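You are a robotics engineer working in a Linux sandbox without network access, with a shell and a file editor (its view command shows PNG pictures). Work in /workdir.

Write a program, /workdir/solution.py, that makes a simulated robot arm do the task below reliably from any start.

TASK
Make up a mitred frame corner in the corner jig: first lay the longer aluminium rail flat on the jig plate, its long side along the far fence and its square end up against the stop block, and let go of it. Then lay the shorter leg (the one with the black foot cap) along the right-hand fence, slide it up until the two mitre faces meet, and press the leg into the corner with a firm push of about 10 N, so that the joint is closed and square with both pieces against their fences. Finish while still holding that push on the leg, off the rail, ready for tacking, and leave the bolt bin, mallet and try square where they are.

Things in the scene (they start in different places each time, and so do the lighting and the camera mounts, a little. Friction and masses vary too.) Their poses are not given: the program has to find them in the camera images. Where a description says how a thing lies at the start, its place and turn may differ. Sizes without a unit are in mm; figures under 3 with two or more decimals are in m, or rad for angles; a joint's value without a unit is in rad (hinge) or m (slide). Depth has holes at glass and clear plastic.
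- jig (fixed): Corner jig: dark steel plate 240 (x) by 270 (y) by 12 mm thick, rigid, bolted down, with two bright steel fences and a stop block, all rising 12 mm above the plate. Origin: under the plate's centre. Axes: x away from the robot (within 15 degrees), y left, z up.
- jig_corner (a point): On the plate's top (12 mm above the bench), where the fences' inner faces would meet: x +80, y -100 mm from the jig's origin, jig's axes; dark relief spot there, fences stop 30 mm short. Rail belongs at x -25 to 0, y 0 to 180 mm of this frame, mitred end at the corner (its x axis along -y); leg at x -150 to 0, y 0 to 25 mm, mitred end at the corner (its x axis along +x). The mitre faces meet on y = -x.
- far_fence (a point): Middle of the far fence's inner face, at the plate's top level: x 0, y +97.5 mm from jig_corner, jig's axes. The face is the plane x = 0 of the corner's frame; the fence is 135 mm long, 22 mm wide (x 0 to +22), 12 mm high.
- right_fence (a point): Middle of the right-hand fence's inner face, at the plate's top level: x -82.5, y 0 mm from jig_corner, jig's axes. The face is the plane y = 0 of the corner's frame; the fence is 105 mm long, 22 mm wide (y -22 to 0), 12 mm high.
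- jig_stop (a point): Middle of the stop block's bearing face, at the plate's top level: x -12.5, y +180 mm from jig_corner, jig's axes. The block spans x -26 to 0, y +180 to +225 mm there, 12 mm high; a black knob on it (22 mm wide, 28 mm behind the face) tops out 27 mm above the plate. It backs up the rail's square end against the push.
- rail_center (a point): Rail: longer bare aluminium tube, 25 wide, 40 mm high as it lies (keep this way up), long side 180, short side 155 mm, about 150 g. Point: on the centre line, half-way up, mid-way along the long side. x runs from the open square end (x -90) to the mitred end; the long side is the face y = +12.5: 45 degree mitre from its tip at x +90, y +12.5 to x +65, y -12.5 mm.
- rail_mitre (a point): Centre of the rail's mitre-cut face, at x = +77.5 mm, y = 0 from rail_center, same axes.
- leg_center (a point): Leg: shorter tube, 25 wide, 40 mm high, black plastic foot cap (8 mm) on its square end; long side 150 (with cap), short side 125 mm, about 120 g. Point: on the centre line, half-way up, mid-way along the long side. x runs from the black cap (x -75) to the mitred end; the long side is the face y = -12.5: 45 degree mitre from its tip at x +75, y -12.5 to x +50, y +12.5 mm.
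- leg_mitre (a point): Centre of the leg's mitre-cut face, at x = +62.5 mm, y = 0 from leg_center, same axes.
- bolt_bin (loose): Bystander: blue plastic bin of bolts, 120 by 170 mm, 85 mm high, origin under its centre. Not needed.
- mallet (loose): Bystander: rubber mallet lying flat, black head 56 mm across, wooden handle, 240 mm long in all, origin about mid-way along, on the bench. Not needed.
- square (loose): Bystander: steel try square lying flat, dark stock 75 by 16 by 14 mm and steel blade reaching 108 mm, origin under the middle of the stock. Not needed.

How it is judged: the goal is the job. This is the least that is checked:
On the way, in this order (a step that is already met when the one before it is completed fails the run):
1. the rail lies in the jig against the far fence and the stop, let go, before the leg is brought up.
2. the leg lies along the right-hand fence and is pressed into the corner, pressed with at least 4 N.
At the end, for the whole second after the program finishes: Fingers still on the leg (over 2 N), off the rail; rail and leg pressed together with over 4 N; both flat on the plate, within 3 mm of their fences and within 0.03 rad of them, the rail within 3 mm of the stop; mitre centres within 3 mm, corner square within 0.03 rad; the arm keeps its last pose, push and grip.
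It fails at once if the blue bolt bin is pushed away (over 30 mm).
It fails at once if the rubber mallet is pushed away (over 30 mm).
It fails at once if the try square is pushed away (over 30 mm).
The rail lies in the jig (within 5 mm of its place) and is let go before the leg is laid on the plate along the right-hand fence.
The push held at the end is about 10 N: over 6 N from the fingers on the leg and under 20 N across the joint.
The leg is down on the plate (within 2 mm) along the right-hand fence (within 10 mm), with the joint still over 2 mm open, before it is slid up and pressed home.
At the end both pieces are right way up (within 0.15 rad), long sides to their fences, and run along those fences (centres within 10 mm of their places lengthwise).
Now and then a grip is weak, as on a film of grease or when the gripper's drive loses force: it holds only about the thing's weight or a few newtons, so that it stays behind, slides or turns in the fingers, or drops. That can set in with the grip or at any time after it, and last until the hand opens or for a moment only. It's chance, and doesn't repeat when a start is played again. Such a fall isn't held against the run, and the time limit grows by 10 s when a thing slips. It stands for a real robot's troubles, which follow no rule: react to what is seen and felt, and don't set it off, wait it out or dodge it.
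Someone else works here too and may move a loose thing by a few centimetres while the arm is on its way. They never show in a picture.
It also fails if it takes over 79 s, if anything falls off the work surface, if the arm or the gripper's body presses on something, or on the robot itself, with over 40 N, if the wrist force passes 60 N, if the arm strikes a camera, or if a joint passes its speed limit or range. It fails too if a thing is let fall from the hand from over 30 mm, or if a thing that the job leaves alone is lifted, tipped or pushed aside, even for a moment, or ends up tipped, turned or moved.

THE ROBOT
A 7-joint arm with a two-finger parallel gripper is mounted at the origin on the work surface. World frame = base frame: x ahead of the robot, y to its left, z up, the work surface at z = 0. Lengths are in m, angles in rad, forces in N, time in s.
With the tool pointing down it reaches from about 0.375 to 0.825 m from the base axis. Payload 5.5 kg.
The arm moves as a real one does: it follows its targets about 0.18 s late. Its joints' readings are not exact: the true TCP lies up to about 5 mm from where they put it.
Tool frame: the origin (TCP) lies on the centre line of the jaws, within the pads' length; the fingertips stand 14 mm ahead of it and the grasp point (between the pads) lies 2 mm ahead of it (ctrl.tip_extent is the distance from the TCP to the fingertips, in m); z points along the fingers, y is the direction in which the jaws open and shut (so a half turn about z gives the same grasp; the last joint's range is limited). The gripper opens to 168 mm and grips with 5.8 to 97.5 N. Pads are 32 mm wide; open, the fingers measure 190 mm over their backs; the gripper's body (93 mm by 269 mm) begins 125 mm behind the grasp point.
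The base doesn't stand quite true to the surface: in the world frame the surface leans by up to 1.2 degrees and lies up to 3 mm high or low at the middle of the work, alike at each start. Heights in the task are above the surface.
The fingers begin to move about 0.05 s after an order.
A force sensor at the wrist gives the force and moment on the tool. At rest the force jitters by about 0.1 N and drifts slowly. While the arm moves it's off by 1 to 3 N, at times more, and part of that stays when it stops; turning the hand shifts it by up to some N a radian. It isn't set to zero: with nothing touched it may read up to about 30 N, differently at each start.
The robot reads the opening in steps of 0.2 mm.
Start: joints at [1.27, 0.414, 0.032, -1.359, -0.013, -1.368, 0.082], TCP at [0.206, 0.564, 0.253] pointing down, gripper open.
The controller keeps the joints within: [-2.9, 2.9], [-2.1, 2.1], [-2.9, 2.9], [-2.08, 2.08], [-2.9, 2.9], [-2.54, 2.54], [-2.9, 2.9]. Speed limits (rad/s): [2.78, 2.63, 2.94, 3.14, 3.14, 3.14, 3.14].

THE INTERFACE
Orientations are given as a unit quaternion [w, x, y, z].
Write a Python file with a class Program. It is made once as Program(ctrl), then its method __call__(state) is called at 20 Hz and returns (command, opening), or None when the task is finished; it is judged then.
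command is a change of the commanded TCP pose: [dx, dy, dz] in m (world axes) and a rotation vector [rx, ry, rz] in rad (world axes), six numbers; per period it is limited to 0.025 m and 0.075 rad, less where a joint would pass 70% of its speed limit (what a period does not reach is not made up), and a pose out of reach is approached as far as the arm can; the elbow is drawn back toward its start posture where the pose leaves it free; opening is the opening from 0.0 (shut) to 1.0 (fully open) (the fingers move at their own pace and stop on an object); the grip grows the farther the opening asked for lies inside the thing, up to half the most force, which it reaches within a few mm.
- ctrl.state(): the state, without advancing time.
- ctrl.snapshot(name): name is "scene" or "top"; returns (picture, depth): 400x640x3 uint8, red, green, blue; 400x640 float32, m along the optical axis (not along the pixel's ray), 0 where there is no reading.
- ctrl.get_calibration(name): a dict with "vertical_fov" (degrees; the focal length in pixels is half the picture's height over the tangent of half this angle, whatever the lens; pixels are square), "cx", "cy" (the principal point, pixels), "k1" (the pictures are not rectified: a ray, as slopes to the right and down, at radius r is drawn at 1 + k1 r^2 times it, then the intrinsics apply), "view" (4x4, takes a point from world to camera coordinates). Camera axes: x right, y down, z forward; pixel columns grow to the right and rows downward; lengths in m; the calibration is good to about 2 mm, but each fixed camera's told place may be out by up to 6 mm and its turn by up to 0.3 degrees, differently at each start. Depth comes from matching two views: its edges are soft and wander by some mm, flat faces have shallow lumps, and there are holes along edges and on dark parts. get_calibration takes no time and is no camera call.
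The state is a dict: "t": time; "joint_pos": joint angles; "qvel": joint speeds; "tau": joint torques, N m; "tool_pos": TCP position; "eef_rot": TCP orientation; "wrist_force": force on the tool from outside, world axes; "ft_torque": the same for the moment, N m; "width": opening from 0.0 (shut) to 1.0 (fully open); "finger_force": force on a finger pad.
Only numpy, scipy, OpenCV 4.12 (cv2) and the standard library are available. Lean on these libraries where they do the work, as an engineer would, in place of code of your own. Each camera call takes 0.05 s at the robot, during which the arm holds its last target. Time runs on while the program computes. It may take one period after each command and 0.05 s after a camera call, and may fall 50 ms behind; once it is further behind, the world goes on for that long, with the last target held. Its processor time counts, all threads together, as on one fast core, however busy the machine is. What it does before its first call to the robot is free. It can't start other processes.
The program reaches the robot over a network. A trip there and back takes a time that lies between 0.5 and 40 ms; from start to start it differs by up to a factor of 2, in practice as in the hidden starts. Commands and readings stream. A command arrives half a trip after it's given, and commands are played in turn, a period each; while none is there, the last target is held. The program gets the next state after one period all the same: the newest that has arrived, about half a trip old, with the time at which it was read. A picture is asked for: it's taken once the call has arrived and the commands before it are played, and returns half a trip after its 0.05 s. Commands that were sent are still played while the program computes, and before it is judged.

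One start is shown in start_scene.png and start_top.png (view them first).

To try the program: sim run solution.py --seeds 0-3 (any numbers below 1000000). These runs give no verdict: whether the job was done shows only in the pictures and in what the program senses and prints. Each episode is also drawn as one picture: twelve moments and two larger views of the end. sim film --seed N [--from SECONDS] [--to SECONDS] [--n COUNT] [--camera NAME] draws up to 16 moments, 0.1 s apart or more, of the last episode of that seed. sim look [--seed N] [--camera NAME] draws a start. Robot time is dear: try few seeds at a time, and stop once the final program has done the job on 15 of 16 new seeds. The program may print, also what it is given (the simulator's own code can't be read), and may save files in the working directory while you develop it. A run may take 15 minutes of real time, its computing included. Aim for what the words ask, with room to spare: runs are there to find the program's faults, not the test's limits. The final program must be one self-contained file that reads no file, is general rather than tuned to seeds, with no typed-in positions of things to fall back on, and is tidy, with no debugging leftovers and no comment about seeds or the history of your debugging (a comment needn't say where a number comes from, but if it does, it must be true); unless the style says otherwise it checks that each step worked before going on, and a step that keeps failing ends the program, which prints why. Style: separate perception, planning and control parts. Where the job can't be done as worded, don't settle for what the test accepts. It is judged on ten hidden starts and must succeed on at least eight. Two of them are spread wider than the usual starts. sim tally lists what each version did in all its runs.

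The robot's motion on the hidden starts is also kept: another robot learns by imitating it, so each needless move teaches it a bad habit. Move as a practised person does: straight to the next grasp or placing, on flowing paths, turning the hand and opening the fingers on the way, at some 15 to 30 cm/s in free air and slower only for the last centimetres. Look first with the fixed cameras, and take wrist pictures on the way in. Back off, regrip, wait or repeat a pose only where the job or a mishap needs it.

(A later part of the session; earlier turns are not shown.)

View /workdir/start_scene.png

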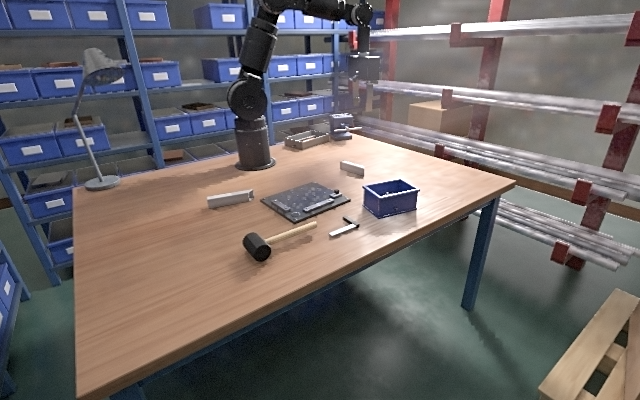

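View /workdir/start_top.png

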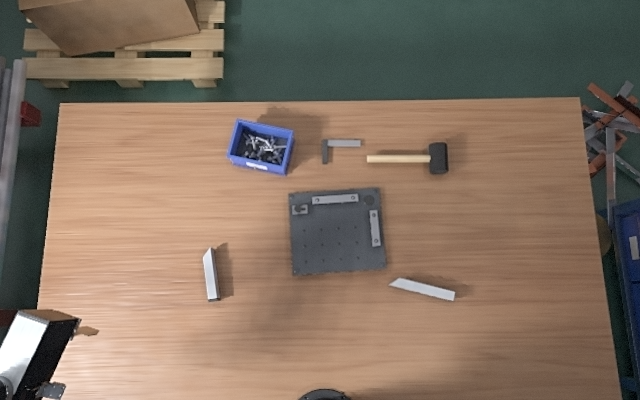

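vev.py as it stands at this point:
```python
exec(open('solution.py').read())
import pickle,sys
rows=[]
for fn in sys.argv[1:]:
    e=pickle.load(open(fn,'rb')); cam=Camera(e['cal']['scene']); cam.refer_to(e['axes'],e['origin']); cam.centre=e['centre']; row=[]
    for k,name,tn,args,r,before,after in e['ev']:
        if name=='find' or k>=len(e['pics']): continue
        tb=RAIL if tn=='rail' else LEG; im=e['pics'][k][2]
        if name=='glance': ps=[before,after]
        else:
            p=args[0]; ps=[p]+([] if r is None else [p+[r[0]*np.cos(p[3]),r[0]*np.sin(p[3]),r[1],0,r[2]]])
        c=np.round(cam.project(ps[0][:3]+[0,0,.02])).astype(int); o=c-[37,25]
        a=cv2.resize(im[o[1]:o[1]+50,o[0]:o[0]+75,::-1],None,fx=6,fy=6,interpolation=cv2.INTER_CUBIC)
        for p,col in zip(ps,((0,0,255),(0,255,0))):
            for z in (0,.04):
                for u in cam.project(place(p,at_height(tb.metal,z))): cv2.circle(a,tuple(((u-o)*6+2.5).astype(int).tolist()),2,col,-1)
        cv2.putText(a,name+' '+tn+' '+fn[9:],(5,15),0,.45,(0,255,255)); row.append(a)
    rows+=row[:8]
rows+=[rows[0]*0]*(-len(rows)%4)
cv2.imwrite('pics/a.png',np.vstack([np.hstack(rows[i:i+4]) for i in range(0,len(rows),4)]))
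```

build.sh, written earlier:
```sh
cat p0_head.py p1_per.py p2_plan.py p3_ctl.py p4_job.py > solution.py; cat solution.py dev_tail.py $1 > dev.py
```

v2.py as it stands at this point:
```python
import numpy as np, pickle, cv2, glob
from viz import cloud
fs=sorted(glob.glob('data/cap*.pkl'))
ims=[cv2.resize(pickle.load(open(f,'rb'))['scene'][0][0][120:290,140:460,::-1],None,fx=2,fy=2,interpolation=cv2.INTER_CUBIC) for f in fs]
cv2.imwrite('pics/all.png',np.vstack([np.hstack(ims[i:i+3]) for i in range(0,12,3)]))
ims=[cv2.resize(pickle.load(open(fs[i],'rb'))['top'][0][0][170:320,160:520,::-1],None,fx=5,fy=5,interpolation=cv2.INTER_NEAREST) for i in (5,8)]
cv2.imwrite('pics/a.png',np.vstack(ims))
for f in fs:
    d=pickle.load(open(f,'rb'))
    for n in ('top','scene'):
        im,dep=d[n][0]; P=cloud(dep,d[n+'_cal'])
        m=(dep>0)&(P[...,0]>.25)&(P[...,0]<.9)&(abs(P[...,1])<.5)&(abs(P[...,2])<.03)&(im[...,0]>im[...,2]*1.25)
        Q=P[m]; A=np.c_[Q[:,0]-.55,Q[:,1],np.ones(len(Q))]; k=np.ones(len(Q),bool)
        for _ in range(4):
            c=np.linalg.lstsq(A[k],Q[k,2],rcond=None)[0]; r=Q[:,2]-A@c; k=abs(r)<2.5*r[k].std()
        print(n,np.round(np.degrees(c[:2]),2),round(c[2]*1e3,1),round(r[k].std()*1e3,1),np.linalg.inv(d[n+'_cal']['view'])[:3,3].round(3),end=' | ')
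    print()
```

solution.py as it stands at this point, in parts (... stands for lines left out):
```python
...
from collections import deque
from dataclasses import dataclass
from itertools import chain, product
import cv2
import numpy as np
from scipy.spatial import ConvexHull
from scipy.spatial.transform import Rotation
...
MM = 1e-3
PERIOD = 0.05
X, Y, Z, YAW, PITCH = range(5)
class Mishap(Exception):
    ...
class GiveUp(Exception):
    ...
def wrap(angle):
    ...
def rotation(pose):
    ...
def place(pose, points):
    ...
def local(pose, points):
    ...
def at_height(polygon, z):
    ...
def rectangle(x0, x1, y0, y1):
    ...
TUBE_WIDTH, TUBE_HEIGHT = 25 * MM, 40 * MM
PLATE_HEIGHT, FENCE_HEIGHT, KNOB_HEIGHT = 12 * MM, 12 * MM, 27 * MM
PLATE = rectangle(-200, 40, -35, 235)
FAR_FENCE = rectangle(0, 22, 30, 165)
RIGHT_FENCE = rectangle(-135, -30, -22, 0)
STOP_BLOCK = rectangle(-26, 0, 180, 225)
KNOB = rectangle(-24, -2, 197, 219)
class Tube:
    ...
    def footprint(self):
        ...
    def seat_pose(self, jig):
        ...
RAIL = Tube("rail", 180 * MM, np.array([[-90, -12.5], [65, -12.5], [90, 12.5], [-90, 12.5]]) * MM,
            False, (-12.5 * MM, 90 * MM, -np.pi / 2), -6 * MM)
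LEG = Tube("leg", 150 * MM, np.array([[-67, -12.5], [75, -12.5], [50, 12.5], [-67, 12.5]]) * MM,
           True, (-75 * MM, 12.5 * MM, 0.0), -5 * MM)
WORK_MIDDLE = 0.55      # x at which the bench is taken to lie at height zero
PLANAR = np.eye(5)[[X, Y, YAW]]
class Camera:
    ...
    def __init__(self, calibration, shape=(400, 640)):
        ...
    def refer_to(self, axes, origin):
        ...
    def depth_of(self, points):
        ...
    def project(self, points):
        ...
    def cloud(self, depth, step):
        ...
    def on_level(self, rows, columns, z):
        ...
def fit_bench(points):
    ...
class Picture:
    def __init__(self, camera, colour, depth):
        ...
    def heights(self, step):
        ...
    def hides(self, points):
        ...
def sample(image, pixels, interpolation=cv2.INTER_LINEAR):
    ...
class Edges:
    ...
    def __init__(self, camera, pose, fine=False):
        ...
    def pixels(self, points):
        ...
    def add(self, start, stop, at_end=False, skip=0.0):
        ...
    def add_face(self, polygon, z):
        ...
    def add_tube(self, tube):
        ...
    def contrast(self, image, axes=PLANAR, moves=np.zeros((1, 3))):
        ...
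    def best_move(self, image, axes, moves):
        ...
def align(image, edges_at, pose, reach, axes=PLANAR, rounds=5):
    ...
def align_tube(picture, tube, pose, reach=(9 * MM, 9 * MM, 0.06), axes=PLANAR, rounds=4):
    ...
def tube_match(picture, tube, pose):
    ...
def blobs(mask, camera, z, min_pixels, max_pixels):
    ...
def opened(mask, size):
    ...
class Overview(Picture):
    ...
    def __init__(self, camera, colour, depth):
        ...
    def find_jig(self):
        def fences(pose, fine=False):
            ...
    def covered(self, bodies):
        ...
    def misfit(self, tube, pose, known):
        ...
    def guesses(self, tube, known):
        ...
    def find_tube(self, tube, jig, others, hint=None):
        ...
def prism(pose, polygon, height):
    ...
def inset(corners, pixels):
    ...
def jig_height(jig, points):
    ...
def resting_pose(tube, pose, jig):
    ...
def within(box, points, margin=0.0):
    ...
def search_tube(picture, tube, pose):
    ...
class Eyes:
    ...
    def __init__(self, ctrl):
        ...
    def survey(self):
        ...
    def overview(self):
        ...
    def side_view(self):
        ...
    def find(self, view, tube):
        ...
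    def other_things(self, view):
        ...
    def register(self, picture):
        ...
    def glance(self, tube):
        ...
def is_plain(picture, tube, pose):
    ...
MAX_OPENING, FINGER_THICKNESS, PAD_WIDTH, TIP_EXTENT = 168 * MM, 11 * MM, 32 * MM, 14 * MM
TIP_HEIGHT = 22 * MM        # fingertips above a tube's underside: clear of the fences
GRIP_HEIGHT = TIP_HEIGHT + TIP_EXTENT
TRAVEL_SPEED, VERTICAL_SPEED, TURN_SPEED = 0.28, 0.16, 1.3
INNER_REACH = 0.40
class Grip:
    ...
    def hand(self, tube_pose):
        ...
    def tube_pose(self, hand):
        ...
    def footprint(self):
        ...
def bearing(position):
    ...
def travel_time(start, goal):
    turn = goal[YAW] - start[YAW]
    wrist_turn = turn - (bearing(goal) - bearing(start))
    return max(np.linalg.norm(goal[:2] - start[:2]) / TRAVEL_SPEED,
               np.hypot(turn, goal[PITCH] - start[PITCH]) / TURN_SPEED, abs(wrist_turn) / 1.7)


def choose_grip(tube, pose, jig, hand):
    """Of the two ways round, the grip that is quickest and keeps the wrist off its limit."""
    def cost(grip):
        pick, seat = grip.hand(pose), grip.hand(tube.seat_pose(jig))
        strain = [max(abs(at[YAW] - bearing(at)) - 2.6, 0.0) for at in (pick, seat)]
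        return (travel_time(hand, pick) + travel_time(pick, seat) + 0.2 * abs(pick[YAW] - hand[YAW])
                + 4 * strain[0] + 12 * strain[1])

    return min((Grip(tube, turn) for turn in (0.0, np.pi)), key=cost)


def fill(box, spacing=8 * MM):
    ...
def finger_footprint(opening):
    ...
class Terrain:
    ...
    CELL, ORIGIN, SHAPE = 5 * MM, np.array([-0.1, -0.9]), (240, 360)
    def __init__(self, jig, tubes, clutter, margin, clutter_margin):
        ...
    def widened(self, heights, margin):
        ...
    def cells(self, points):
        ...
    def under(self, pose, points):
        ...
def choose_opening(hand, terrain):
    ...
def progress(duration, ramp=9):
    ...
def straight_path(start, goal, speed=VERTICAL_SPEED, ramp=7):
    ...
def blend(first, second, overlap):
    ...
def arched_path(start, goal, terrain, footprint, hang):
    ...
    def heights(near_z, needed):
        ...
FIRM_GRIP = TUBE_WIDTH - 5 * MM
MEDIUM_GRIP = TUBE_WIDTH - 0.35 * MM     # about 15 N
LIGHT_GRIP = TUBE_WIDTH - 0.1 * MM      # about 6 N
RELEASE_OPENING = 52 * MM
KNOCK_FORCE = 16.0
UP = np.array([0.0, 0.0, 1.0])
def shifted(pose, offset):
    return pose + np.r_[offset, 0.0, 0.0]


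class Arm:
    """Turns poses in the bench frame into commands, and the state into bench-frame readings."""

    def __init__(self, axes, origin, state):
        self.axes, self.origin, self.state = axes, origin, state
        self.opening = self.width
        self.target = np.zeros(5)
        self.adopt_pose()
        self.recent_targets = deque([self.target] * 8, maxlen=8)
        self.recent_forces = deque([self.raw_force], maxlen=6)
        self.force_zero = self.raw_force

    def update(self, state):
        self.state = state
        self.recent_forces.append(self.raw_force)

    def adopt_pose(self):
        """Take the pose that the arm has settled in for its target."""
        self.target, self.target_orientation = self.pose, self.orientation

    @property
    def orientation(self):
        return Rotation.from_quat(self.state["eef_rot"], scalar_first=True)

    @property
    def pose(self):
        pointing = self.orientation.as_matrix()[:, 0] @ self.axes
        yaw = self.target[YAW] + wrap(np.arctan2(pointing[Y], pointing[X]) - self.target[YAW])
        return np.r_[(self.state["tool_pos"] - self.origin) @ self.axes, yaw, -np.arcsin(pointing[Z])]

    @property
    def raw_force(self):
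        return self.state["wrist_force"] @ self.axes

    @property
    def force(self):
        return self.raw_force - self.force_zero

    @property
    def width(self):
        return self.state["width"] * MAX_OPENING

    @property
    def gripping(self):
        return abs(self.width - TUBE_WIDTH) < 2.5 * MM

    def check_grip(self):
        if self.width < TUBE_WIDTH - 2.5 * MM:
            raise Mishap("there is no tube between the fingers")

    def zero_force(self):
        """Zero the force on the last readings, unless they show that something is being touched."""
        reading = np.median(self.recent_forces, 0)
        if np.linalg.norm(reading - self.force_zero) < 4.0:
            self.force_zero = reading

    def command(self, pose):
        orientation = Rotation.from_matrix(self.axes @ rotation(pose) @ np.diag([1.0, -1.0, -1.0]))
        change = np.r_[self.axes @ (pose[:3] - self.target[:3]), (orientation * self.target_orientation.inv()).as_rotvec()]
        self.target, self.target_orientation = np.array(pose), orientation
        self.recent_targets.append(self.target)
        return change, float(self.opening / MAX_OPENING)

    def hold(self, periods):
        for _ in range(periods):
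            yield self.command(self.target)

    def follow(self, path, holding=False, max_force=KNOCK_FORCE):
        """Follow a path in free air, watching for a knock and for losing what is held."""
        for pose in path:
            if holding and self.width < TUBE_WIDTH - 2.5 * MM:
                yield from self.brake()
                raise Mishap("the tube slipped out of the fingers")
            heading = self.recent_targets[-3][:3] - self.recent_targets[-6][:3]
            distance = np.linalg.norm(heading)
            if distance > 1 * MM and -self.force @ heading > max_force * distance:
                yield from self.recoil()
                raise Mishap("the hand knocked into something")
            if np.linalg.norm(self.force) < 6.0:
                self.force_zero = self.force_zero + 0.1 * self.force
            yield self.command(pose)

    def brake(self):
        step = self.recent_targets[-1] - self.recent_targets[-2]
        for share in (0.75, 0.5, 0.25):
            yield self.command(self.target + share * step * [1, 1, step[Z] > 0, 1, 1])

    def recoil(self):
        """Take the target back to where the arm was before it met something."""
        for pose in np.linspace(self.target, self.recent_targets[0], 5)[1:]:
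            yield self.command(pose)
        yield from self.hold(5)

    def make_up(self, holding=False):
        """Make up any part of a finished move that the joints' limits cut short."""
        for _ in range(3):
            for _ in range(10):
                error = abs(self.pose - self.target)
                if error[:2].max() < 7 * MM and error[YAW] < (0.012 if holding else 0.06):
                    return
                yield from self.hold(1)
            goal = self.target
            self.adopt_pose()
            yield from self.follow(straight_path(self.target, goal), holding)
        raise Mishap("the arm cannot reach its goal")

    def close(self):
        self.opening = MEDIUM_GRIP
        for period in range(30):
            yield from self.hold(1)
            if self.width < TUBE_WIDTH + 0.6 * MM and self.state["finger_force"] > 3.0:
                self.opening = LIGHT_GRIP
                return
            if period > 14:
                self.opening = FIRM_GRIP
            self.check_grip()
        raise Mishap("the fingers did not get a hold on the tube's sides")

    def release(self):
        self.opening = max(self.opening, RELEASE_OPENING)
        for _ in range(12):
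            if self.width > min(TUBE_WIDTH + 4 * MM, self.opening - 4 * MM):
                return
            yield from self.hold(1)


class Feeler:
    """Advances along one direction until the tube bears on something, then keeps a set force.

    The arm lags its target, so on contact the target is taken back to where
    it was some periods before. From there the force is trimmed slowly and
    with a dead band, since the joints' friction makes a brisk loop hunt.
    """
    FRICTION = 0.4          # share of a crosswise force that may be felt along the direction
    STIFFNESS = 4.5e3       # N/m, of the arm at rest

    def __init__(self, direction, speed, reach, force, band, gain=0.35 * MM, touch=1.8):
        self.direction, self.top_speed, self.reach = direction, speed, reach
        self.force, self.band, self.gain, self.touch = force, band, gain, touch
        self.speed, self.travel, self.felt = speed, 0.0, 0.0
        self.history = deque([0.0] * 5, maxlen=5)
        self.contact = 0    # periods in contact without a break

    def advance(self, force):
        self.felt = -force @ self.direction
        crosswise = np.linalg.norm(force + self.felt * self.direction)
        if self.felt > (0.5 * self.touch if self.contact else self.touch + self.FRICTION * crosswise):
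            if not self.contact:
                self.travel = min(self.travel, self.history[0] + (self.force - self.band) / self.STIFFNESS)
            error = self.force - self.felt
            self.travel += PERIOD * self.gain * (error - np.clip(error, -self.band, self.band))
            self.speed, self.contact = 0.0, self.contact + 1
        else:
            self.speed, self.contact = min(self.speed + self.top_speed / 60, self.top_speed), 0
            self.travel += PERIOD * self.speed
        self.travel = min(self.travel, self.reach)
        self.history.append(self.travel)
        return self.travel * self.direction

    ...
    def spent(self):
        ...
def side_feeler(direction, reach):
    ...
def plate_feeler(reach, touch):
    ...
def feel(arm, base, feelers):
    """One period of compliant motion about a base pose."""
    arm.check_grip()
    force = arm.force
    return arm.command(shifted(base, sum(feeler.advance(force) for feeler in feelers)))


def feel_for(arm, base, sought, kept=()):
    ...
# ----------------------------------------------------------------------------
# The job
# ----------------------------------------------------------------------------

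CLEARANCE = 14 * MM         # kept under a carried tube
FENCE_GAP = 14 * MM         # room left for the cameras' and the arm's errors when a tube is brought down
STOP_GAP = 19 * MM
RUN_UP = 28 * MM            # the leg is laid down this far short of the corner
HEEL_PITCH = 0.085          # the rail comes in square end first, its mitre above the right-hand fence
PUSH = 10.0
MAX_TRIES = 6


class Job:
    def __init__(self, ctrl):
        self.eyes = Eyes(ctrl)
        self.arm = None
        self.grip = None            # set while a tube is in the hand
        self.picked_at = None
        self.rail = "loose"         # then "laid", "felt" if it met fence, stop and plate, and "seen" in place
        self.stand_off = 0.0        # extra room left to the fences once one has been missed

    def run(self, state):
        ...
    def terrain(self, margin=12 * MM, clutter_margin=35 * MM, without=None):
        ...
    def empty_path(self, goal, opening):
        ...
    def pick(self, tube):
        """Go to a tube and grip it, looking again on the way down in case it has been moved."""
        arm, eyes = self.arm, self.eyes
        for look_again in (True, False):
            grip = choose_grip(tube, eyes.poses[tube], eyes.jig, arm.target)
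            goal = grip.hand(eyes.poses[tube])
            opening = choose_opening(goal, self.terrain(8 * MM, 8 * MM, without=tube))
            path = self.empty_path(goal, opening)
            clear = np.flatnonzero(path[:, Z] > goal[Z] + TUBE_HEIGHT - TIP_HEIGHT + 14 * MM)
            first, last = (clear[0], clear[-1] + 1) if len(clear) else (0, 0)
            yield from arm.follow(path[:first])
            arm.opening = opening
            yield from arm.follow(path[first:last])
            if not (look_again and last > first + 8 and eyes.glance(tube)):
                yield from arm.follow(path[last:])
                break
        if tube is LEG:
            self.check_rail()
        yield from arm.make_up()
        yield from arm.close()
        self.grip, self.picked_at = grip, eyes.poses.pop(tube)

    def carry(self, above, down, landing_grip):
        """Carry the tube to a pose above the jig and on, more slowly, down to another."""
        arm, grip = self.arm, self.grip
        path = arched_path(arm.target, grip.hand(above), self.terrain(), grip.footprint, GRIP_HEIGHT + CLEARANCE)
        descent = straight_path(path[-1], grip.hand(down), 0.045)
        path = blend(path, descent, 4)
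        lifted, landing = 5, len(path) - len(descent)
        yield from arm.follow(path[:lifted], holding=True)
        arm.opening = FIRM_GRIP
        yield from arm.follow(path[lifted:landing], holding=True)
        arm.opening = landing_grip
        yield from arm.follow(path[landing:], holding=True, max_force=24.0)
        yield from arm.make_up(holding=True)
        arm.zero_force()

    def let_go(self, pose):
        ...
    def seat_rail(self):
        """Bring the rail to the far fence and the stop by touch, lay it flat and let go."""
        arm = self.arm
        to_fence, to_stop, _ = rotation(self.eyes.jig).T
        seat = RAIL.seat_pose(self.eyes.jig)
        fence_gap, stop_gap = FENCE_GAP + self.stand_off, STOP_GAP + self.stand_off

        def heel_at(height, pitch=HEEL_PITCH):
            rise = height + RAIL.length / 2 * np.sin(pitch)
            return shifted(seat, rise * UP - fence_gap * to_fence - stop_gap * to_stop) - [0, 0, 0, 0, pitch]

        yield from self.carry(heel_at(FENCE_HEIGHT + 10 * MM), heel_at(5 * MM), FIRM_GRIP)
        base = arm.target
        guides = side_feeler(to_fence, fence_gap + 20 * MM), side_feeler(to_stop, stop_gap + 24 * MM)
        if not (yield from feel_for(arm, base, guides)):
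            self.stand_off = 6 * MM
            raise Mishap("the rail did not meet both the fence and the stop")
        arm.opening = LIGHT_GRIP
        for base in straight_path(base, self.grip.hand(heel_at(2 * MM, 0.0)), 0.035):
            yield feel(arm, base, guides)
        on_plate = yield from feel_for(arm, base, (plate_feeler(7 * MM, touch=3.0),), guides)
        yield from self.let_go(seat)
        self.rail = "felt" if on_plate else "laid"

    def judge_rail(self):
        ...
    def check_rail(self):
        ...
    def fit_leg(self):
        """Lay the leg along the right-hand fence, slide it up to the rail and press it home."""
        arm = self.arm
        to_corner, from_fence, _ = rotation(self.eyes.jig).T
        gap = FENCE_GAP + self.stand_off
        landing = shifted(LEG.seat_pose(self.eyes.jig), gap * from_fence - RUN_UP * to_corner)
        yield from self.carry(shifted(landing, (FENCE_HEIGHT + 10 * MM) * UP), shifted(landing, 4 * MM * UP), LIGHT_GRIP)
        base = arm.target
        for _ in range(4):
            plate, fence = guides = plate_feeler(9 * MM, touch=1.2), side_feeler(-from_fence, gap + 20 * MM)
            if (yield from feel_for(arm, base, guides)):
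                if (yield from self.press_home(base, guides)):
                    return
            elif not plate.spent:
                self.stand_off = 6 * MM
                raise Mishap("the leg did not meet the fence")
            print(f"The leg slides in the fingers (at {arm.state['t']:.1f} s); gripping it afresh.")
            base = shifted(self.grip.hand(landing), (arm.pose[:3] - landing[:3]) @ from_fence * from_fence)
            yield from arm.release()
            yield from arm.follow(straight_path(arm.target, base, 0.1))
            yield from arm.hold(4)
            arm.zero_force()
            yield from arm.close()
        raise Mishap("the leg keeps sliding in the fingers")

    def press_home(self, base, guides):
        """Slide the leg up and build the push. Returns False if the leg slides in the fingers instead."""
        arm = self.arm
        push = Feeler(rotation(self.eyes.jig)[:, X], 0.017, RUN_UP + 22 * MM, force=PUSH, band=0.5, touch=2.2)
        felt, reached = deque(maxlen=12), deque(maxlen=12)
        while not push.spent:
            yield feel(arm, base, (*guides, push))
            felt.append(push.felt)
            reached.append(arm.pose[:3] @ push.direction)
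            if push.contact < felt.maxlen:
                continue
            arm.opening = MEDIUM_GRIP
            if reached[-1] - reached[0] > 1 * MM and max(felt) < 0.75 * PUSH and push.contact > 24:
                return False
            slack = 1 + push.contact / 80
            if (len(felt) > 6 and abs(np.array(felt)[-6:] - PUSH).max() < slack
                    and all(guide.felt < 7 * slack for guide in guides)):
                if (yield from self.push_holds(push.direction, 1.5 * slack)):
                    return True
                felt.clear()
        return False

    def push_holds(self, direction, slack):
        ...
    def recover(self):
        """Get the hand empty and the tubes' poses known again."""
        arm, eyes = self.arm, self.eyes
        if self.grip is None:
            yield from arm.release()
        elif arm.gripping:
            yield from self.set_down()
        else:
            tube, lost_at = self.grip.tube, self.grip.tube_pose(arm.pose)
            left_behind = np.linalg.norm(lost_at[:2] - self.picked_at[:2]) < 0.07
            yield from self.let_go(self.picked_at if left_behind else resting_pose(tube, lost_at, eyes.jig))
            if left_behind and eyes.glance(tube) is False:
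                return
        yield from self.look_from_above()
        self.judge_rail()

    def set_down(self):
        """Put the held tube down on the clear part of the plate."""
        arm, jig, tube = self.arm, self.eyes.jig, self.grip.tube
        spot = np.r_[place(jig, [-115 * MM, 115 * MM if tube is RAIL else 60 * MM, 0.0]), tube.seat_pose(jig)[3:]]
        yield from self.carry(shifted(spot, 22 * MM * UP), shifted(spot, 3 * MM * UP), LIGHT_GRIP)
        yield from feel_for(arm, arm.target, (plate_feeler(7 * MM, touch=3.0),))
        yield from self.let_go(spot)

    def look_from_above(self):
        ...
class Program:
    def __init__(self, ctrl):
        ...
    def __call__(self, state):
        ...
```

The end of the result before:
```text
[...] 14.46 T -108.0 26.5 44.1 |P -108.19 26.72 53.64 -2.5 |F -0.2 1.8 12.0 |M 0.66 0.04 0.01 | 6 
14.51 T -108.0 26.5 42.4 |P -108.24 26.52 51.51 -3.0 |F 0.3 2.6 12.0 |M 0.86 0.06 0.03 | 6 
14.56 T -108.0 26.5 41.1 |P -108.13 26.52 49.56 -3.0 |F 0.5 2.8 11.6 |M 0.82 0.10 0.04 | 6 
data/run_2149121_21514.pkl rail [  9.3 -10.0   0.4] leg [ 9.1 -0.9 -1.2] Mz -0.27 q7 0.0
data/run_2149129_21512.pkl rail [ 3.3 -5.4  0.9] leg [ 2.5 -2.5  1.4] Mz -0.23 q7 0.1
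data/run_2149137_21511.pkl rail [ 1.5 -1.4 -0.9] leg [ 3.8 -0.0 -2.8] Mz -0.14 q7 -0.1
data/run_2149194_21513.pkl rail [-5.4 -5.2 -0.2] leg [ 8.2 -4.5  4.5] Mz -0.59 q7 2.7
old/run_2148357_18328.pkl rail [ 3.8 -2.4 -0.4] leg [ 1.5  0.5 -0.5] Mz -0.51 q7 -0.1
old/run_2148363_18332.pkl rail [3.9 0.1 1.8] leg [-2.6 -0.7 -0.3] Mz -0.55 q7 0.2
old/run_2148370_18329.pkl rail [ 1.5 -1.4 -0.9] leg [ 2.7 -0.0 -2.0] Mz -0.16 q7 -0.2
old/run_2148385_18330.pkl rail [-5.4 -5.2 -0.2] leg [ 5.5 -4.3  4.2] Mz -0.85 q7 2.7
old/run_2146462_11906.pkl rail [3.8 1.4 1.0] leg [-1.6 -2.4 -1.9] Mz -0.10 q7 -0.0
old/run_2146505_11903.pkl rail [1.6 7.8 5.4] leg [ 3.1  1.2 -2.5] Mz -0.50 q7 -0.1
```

```bash
cd /workdir; python3 vev.py data/run_2149129* ; cp pics/a.png pics/b.png; mv data/run_* old/; python3 - <<'E'
s=open('p2_plan.py').read()
i=s.index("def choose_grip"); j=s.index("def fill")
s=s[:i]+'''def choose_grip(tube, poses, jig, hand):
    """Of the two ways round, the grip that makes for the least turning and keeps the wrist off its limit."""
    def cost(grip, start):
        pick, seat = grip.hand(poses[grip.tube]), grip.hand(grip.tube.seat_pose(jig))
        total = (travel_time(start, pick) + travel_time(pick, seat) + 0.2 * abs(pick[YAW] - start[YAW])
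                 + 4 * max(abs(pick[YAW] - bearing(pick)) - 2.6, 0.0)
                 + 7 * max(abs(seat[YAW] - bearing(seat)) - 2.1, 0.0))
        if grip.tube is RAIL:
            total += min(cost(Grip(LEG, turn), seat) for turn in (0.0, np.pi))
        return total

    return min((Grip(tube, turn) for turn in (0.0, np.pi)), key=lambda grip: cost(grip, hand))


'''+s[j:]
open('p2_plan.py','w').write(s)

s=open('p3_ctl.py').read()
s=s.replace('''    @property
    def orientation(self):''','''    def correct(self, offset):
        """Take on that things are felt this far from where the cameras put them."""
        self.origin = self.origin + self.axes @ offset
        self.target = shifted(self.target, -offset)
        self.recent_targets.extend([self.target] * self.recent_targets.maxlen)

    @property
    def orientation(self):''')
s=s.replace('''gain=0.35 * MM, touch=1.8):
        self.direction, self.top_speed, self.reach = direction, speed, reach''','''gain=0.35 * MM, touch=1.8, clear=0.0):
        self.direction, self.top_speed, self.reach, self.clear = direction, speed, reach, clear''')
s=s.replace('''        self.contact = 0    # periods in contact without a break

    def advance(self, force):''','''        self.contact = 0        # periods in contact without a break
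        self.first_touch = None

    def advance(self, force, pose):''')
s=s.replace('''            error = self.force - self.felt
''','''            if self.first_touch is None:
                self.first_touch = pose
            error = self.force - self.felt
''')
s=s.replace('''            self.travel += PERIOD * self.speed
''','''            self.travel += PERIOD * self.speed * np.clip(1 + (self.clear - self.travel) / (6 * MM), 1.0, 2.2)
''')
s=s.replace("since the joints' friction makes a brisk loop hunt.\n","since the joints' friction makes a brisk loop hunt.\n    It goes faster over a first stretch, `clear`, in which no contact is expected.\n")
s=s.replace('''    force = arm.force
    return arm.command(shifted(base, sum(feeler.advance(force)''','''    force, pose = arm.force, arm.pose
    return arm.command(shifted(base, sum(feeler.advance(force, pose)''')
open('p3_ctl.py','w').write(s)

s=open('p4_job.py').read()
s=s.replace("RUN_UP = 28 * MM  ","RUN_UP = 37 * MM  ").replace("choose_grip(tube, eyes.poses[tube],","choose_grip(tube, eyes.poses,")
s=s.replace("path[landing:], holding=True, max_force=24.0)","path[landing:], holding=True, max_force=landing_force)").replace("def carry(self, above, down, landing_grip):","def carry(self, above, down, landing_grip, landing_force=8.0):")
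s=s.replace("shifted(spot, 3 * MM * UP), LIGHT_GRIP)","shifted(spot, 3 * MM * UP), LIGHT_GRIP, 25.0)")
s=s.replace("[-115 * MM, 115 * MM if tube is RAIL else 60 * MM, 0.0]","np.array([-110, 115, 0] if tube is RAIL else [-150, 60, 0]) * MM")
s=s.replace('''        yield from self.let_go(seat)
''','''        offset = (arm.pose[:3] - seat[:3]) @ to_fence
        yield from self.let_go(seat)
        if on_plate and abs(offset) < FENCE_GAP:
            arm.correct(offset * to_fence)
''')
s=s.replace("landing = shifted(LEG.seat_pose(self.eyes.jig), gap * from_fence - RUN_UP * to_corner)","landing = shifted(LEG.seat_pose(self.eyes.jig), gap * from_fence - (RUN_UP + 2 * self.stand_off) * to_corner)")
s=s.replace('''            if (yield from feel_for(arm, base, guides)):
                if (yield from self.press_home(base, guides)):
                    return
            elif not plate.spent:
                self.stand_off = 6 * MM
                raise Mishap("the leg did not meet the fence")
''','''            if (yield from feel_for(arm, base, guides)):
                if plate.first_touch[Z] > landing[Z] + GRIP_HEIGHT + 7 * MM:
                    raise Mishap("the leg came down on something")
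                if (yield from self.press_home(base, guides)):
                    return
            elif not plate.spent:
                raise Mishap("the leg did not meet the fence")
''')
s=s.replace('''            self.stand_off = 6 * MM
            raise Mishap("the rail did not''','''            raise Mishap("the rail did not''')
s=s.replace('''        elif arm.gripping:
''','''        elif arm.gripping:
            self.stand_off = 5 * MM
''').replace("# extra room left to the fences once one has been missed","# extra room left at the jig once a tube has not gone in")
s=s.replace('''        push = Feeler(rotation(self.eyes.jig)[:, X], 0.017, RUN_UP + 22 * MM, force=PUSH, band=0.5, touch=2.2)
''','''        to_corner = rotation(self.eyes.jig)[:, X]
        to_go = (self.grip.hand(LEG.seat_pose(self.eyes.jig)) - base)[:3] @ to_corner
        push = Feeler(to_corner, 0.016, to_go + 20 * MM, force=PUSH, band=0.5, touch=2.2, clear=to_go - 11 * MM)
''')
s=s.replace("if (len(felt) > 6 and abs","if (len(felt) >= 6 and abs")
open('p4_job.py','w').write(s)
E
cat > probe2.py <<'E'
import numpy as np, pickle, os, time
class Program:
    def __init__(s, ctrl): s.c=ctrl
    def __call__(s, st):
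        d={}
        for n in ('top','scene'): d[n]=[s.c.snapshot(n)]; d[n+'_cal']=s.c.get_calibration(n)
        f='/workdir/data/cap_%d_%d.pkl'%(time.time()*100%1e7,os.getpid()); print(f)
        pickle.dump(d,open(f,'wb'))
E
sim run probe2.py --seeds 12-51 | grep -E '^seed|pkl' | paste - - | sed 's/:.*\/workdir\// /' > caps.txt
cat > t5.py <<'E'
exec(open('solution.py').read())
import pickle
np.set_printoptions(precision=1,suppress=True,linewidth=200,floatmode='fixed')
class C:
    def __init__(s,d): s.d=d
    def snapshot(s,n): return s.d[n][0]
    def get_calibration(s,n): return s.d[n+'_cal']
ims=[]
for line in open('caps.txt'):
    _,seed,f=line.split(); d=pickle.load(open(f,'rb')); e=Eyes(C(d)); ims.append(d['top'][0][0][70:380,110:550,::-1].copy()); cv2.putText(ims[-1],seed,(5,20),0,.7,(0,255,255),2)
    try: e.survey()
    except GiveUp as x: print(seed,'FAIL',x,e.jig,[t.name for t in e.poses]); continue
    sc=e.side_view(); h=np.array([.206,.564,.253,1.22,0]); out=[]
    for t in (RAIL,LEG):
        g=choose_grip(t,e.poses,e.jig,h); p=g.hand(e.poses[t]); h=g.hand(t.seat_pose(e.jig))
        T=Terrain(e.jig,{},e.clutter,.008,.008)
        out.append('%s r%.2f rel%5.2f/%5.2f op%d %s m%s'%(t.name,np.hypot(*p[:2]),p[3]-bearing(p),h[3]-bearing(h),choose_opening(p,T)*1e3,t in e.scene_bias,np.array(tube_match(sc,t,e.poses[t]+e.scene_bias.get(t,0)))))
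    print(seed,'jig',e.jig[[0,1,3]]*100,*out)
cv2.imwrite('pics/all.png',cv2.resize(np.vstack([np.hstack(ims[i:i+5]) for i in range(0,40,5)]),None,fx=.8,fy=.8,interpolation=cv2.INTER_AREA))
E
sh build.sh; python3 t5.py
```

View /workdir/pics/all.png

View /workdir/pics/b.png

```text
12 jig [ 65.4   4.5 -16.3] rail r0.59 rel 1.43/ 1.20 op84 True m[0.7 0.9 1.0] leg r0.54 rel 2.72/-0.28 op84 True m[0.5 0.6 1.0]
13 jig [ 68.4  -0.4 -11.9] rail r0.53 rel-0.32/-1.82 op84 True m[0.6 0.9 1.0] leg r0.47 rel-2.03/-0.15 op84 True m[0.7 0.7 1.0]
14 jig [56.6 -1.9 18.3] rail r0.71 rel-0.55/ 1.62 op84 True m[0.7 0.5 0.8] leg r0.57 rel-0.77/ 0.23 op84 True m[0.7 0.7 1.0]
15 jig [ 54.2 -14.5 -22.6] rail r0.51 rel 0.35/ 1.43 op84 True m[0.5 0.8 1.0] leg r0.53 rel 0.38/ 0.02 op84 True m[1.0 0.8 1.0]
16 jig [52.3 -0.6 -7.5] rail r0.56 rel-0.29/ 1.32 op84 True m[0.7 0.7 1.0] leg r0.61 rel 2.83/-0.10 op84 True m[0.5 0.8 1.0]
17 jig [ 55.5 -10.1  -6.9] rail r0.60 rel-0.12/-1.63 op84 True m[0.4 0.3 1.0] leg r0.64 rel 1.55/ 0.10 op84 True m[0.8 0.6 1.0]
18 jig [ 67.8 -12.5 -20.8] rail r0.65 rel-1.16/-1.74 op84 True m[0.8 0.3 1.0] leg r0.69 rel-2.18/-0.05 op84 True m[0.7 0.7 1.0]
19 jig [ 60.5  -5.4 -21.4] rail r0.45 rel-1.76/ 1.29 op84 True m[0.6 0.4 1.0] leg r0.53 rel 0.24/-0.17 op84 True m[0.9 0.8 1.0]
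20 jig [ 51.0 -12.5   1.1] rail r0.50 rel 0.60/-1.50 op84 True m[0.5 0.4 1.0] leg r0.61 rel 2.14/ 0.27 op84 True m[0.7 0.9 1.0]
21 jig [ 64.7 -14.9 -20.8] rail r0.65 rel-0.67/-1.70 op84 True m[0.7 0.4 0.9] leg r0.63 rel-1.38/-0.00 op84 True m[0.7 0.5 1.0]
22 jig [70.1 -7.8  7.5] rail r0.52 rel 0.93/-1.52 op84 True m[0.4 0.1 1.0] leg r0.51 rel-2.16/ 0.19 op84 True m[0.4 0.1 1.0]
23 jig [ 67.1 -13.0 -19.7] rail r0.67 rel 2.59/-1.72 op84 True m[0.8 0.6 1.0] leg r0.57 rel-2.89/-0.03 op84 True m[0.5 0.3 1.0]
24 jig [55.9 -4.7  0.6] rail r0.62 rel 2.56/-1.65 op84 True m[0.8 0.6 1.0] leg r0.49 rel-2.58/ 0.08 op84 True m[0.5 0.5 1.0]
25 jig [ 51.5 -12.3  -6.4] rail r0.57 rel-0.54/ 1.56 op84 True m[0.6 0.8 1.0] leg r0.48 rel 2.46/ 0.17 op84 True m[0.7 0.7 1.0]
26 jig [54.3 -9.1 10.3] rail r0.52 rel-0.10/-1.47 op84 True m[0.6 0.3 1.0] leg r0.61 rel-2.26/ 0.29 op84 True m[0.7 0.7 1.0]
27 jig [ 65.6 -17.7  -8.3] rail r0.66 rel 0.86/ 1.61 op84 True m[0.8 0.5 1.0] leg r0.58 rel-0.49/ 0.18 op84 True m[0.7 0.4 1.0]
28 jig [ 64.2  -4.9 -22.8] rail r0.60 rel 1.52/ 1.27 op84 True m[0.7 0.4 1.0] leg r0.66 rel 1.64/-0.20 op84 True m[0.9 0.9 1.0]
29 jig [ 51.2 -12.6 -11.4] rail r0.52 rel-1.10/ 1.51 op84 True m[0.6 0.5 1.0] leg r0.55 rel 0.52/ 0.12 op84 True m[0.7 0.5 1.0]
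30 jig [56.8 -7.4  4.7] rail r0.57 rel 2.60/ 1.58 op84 True m[0.7 0.5 0.9] leg r0.67 rel 3.04/ 0.18 op84 True m[0.6 1.0 1.0]
31 jig [ 62.9 -12.0  -1.5] rail r0.68 rel 0.52/ 1.59 op84 True m[0.8 0.7 0.8] leg r0.62 rel 0.56/ 0.18 op84 True m[0.5 0.5 1.0]
32 jig [ 70.4 -10.4  -8.8] rail r0.60 rel-0.21/ 1.49 op84 True m[0.5 0.3 1.0] leg r0.66 rel 0.85/ 0.05 op84 True m[0.7 0.5 1.0]
33 jig [ 54.9  -9.2 -12.7] rail r0.58 rel 2.33/ 1.43 op84 True m[0.7 0.6 1.0] leg r0.66 rel 0.67/ 0.02 op84 True m[0.4 0.5 0.9]
34 jig [ 60.6 -13.4   7.6] rail r0.60 rel 0.35/-1.43 op84 True m[0.6 0.3 1.0] leg r0.59 rel 0.05/ 0.31 op84 True m[0.7 0.6 1.0]
35 jig [ 52.4 -13.7  22.6] rail r0.53 rel 1.35/-1.25 op84 True m[0.7 0.5 1.0] leg r0.61 rel 1.36/ 0.54 op84 True m[0.7 0.6 1.0]
36 jig [ 64.5 -16.0  -4.8] rail r0.52 rel 2.79/ 1.62 op84 True m[0.7 0.9 1.0] leg r0.56 rel 1.74/ 0.20 op84 True m[0.7 1.0 1.0]
37 jig [ 58.1 -11.2  10.5] rail r0.64 rel 0.42/ 1.71 op84 True m[0.9 0.7 1.0] leg r0.63 rel 2.82/ 0.32 op84 True m[0.4 0.6 1.0]
38 jig [ 70.0 -12.8   7.0] rail r0.51 rel 1.32/ 1.69 op84 True m[0.6 1.0 1.0] leg r0.60 rel 0.27/ 0.26 op84 True m[1.0 0.8 1.0]
39 jig [ 68.1 -21.7  -9.1] rail r0.60 rel 0.63/ 1.66 op84 True m[0.5 0.3 1.0] leg r0.68 rel 2.21/ 0.22 op84 True m[0.6 0.7 1.0]
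40 jig [ 53.1 -15.2 -21.9] rail r0.57 rel-1.82/-1.69 op84 True m[0.4 0.4 1.0] leg r0.50 rel-1.99/ 0.04 op84 True m[0.7 0.8 1.0]
41 jig [70.1 -9.7 16.5] rail r0.64 rel 1.34/-1.40 op84 True m[0.5 0.3 0.9] leg r0.50 rel-2.94/ 0.32 op84 True m[1.0 1.0 1.0]
42 jig [ 61.3 -15.2   9.8] rail r0.60 rel 1.71/ 1.77 op84 True m[0.6 0.7 1.0] leg r0.52 rel 0.77/ 0.37 op84 True m[0.5 0.9 1.0]
43 jig [ 61.6 -23.5  17.1] rail r0.63 rel 2.55/ 1.98 op84 True m[0.7 0.8 1.0] leg r0.55 rel-0.74/ 0.59 op84 True m[0.7 0.5 1.0]
44 jig [ 65.6 -10.1  23.5] rail r0.48 rel 0.14/-1.32 op84 True m[1.0 0.8 1.0] leg r0.63 rel 1.10/ 0.42 op84 True m[0.4 0.7 1.0]
45 jig [68.8 -8.2 15.7] rail r0.60 rel 0.79/-1.43 op84 True m[0.5 0.2 1.0] leg r0.62 rel 0.89/ 0.29 op84 True m[0.7 0.7 1.0]
46 jig [61.1 -5.8  5.6] rail r0.56 rel 1.61/-1.58 op84 True m[0.7 0.5 1.0] leg r0.48 rel-2.59/ 0.15 op84 True m[0.4 0.2 1.0]
47 jig [ 65.2  -8.7 -19.9] rail r0.63 rel 0.47/-1.78 op84 True m[0.9 0.7 1.0] leg r0.54 rel-1.96/-0.10 op84 True m[0.4 0.4 1.0]
48 jig [70.9  1.2  9.2] rail r0.52 rel 1.18/ 1.51 op84 True m[0.7 0.8 1.0] leg r0.66 rel 0.80/ 0.07 op84 True m[0.9 0.8 1.0]
49 jig [70.5 -7.4  5.7] rail r0.49 rel 1.23/-1.54 op84 True m[0.7 0.4 1.0] leg r0.59 rel-1.78/ 0.16 op84 True m[0.6 0.6 1.0]
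50 jig [ 68.8 -15.5  24.1] rail r0.50 rel 2.01/-1.23 op84 True m[0.6 0.4 1.0] leg r0.54 rel-1.03/ 0.50 op84 True m[0.8 0.6 1.0]
51 jig [ 59.1 -18.6 -14.1] rail r0.57 rel 0.54/-1.56 op84 True m[0.6 0.2 1.0] leg r0.55 rel-2.27/ 0.16 op84 True m[0.7 0.6 1.0]
```

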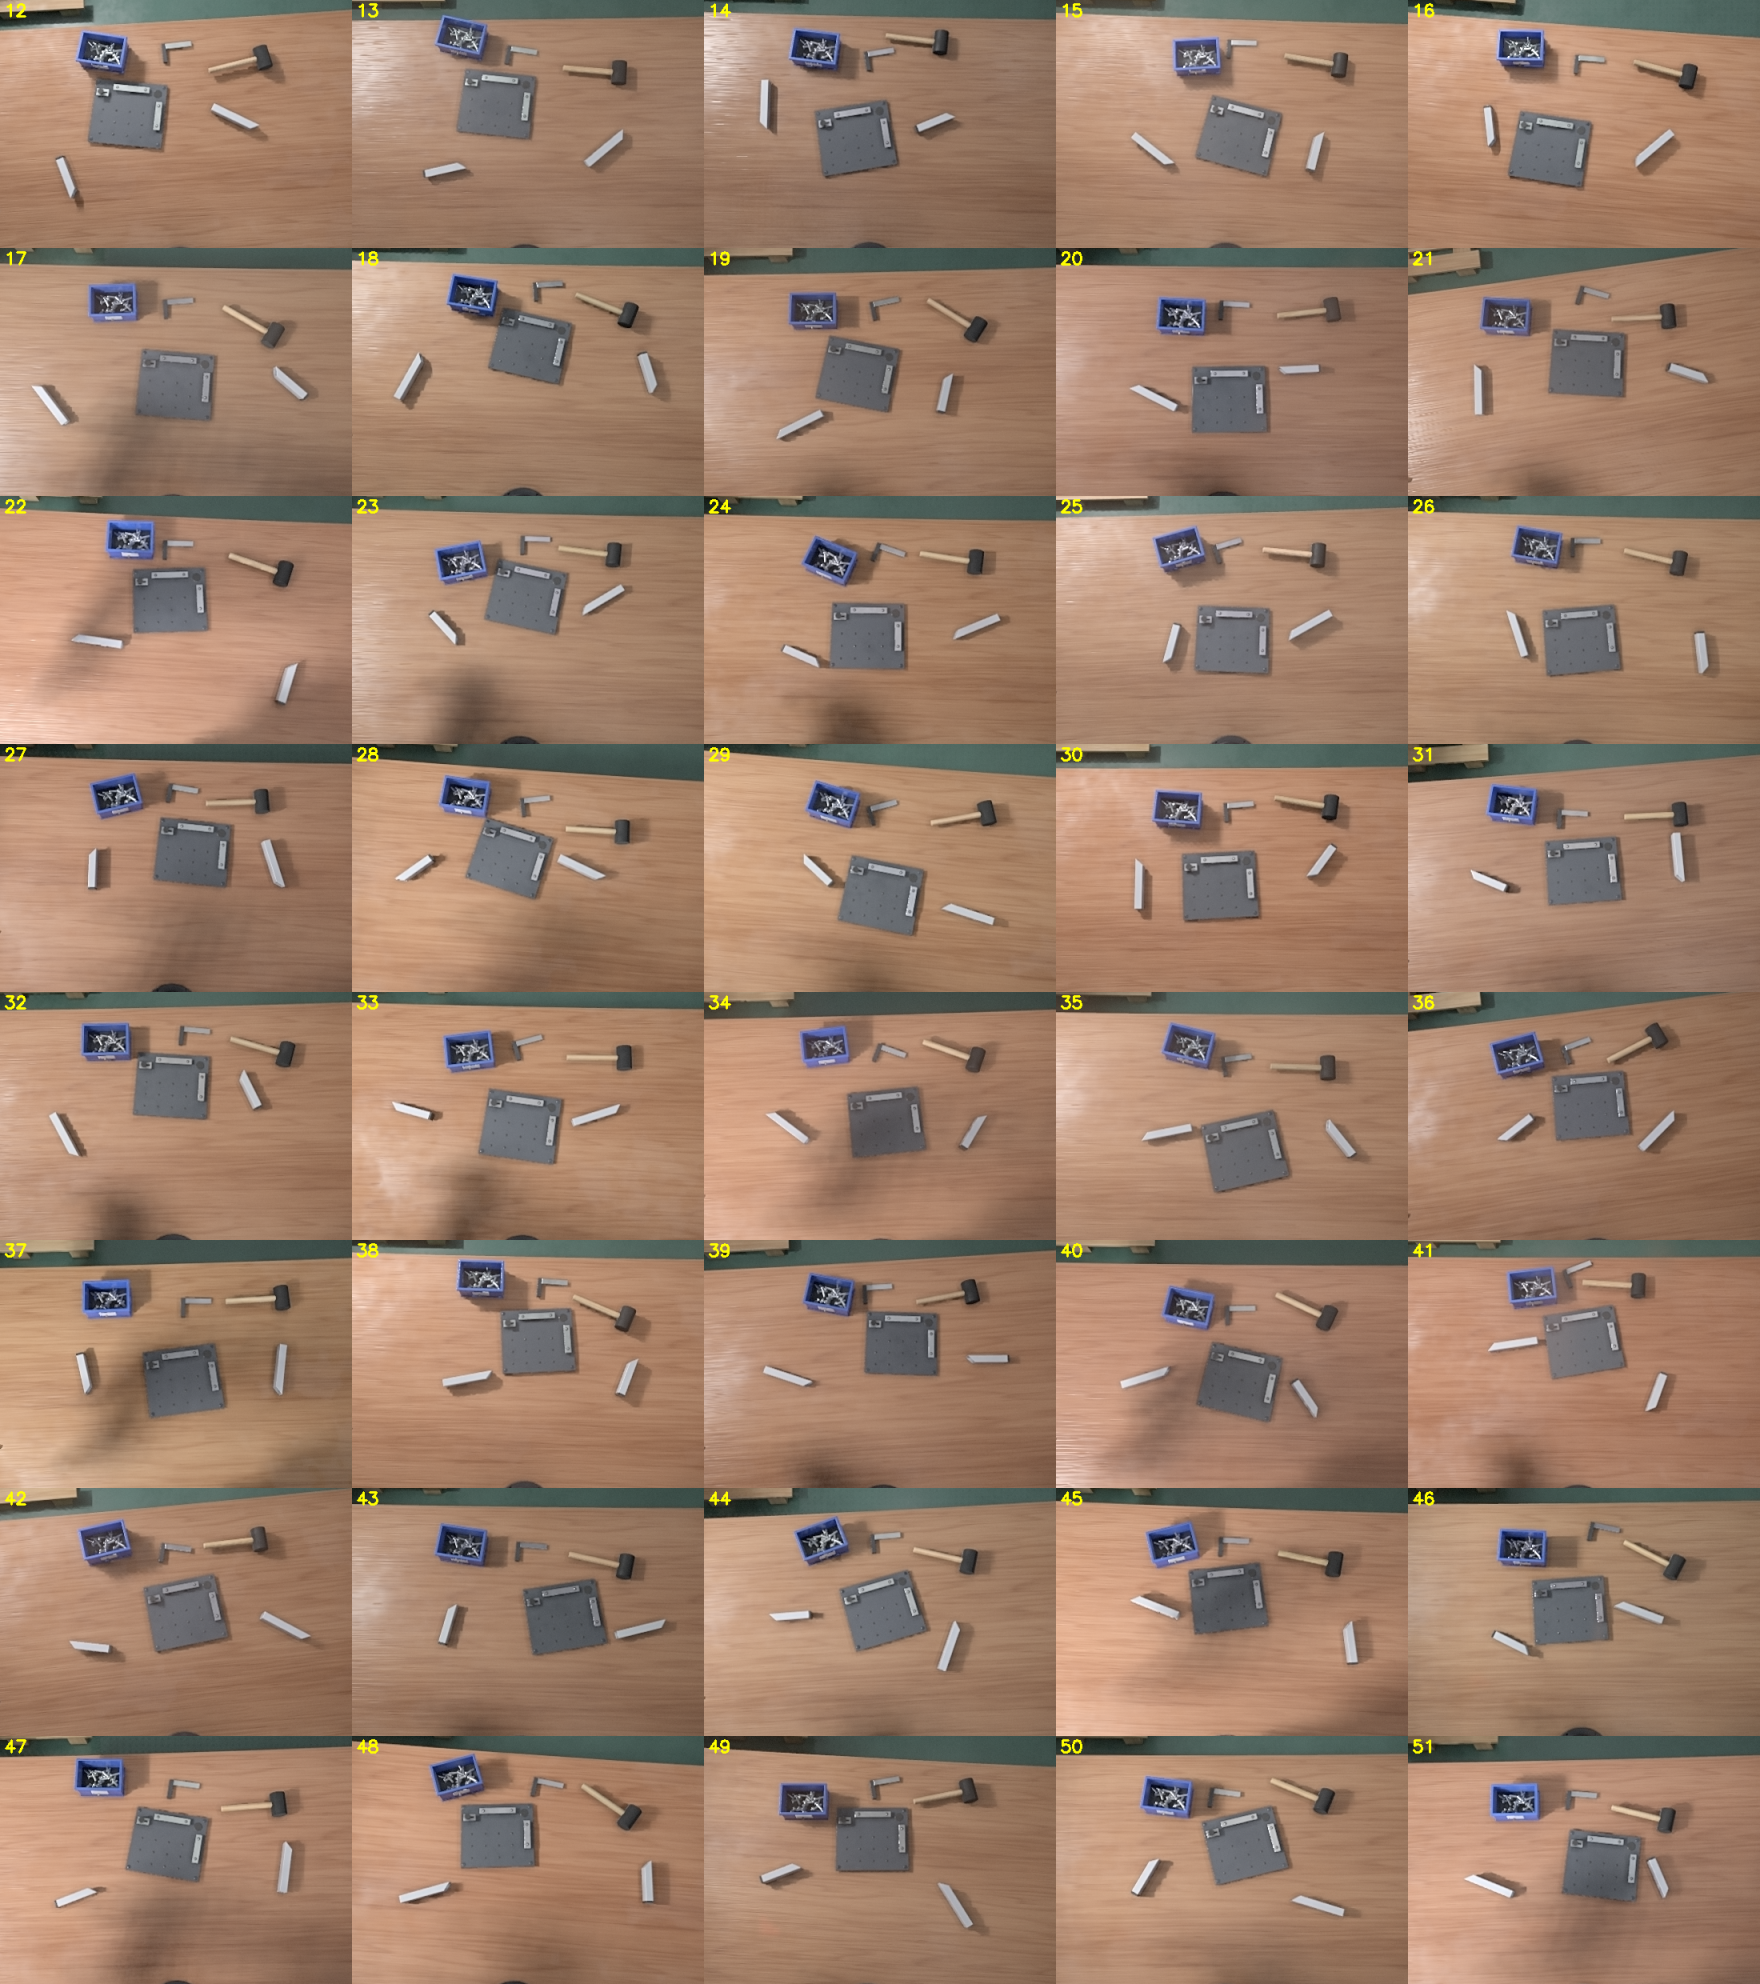

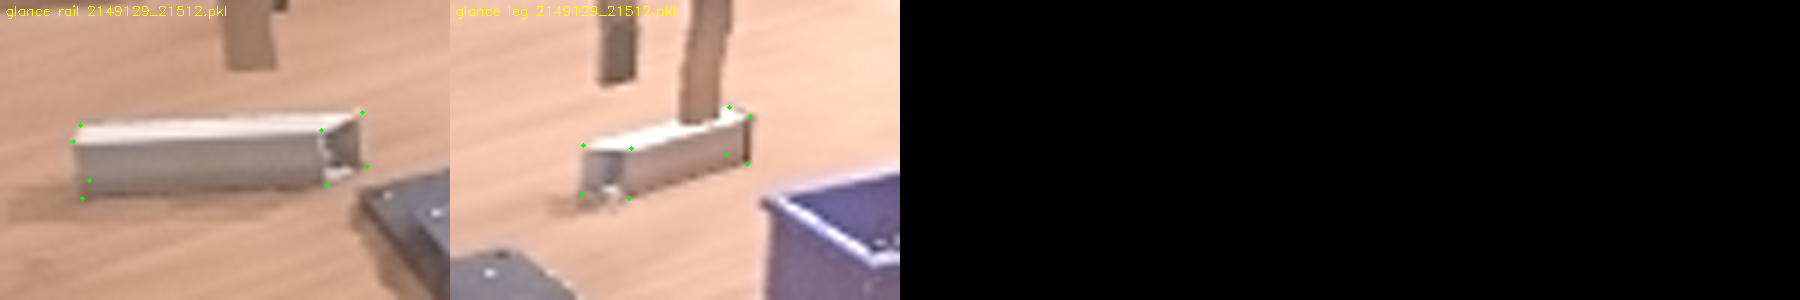

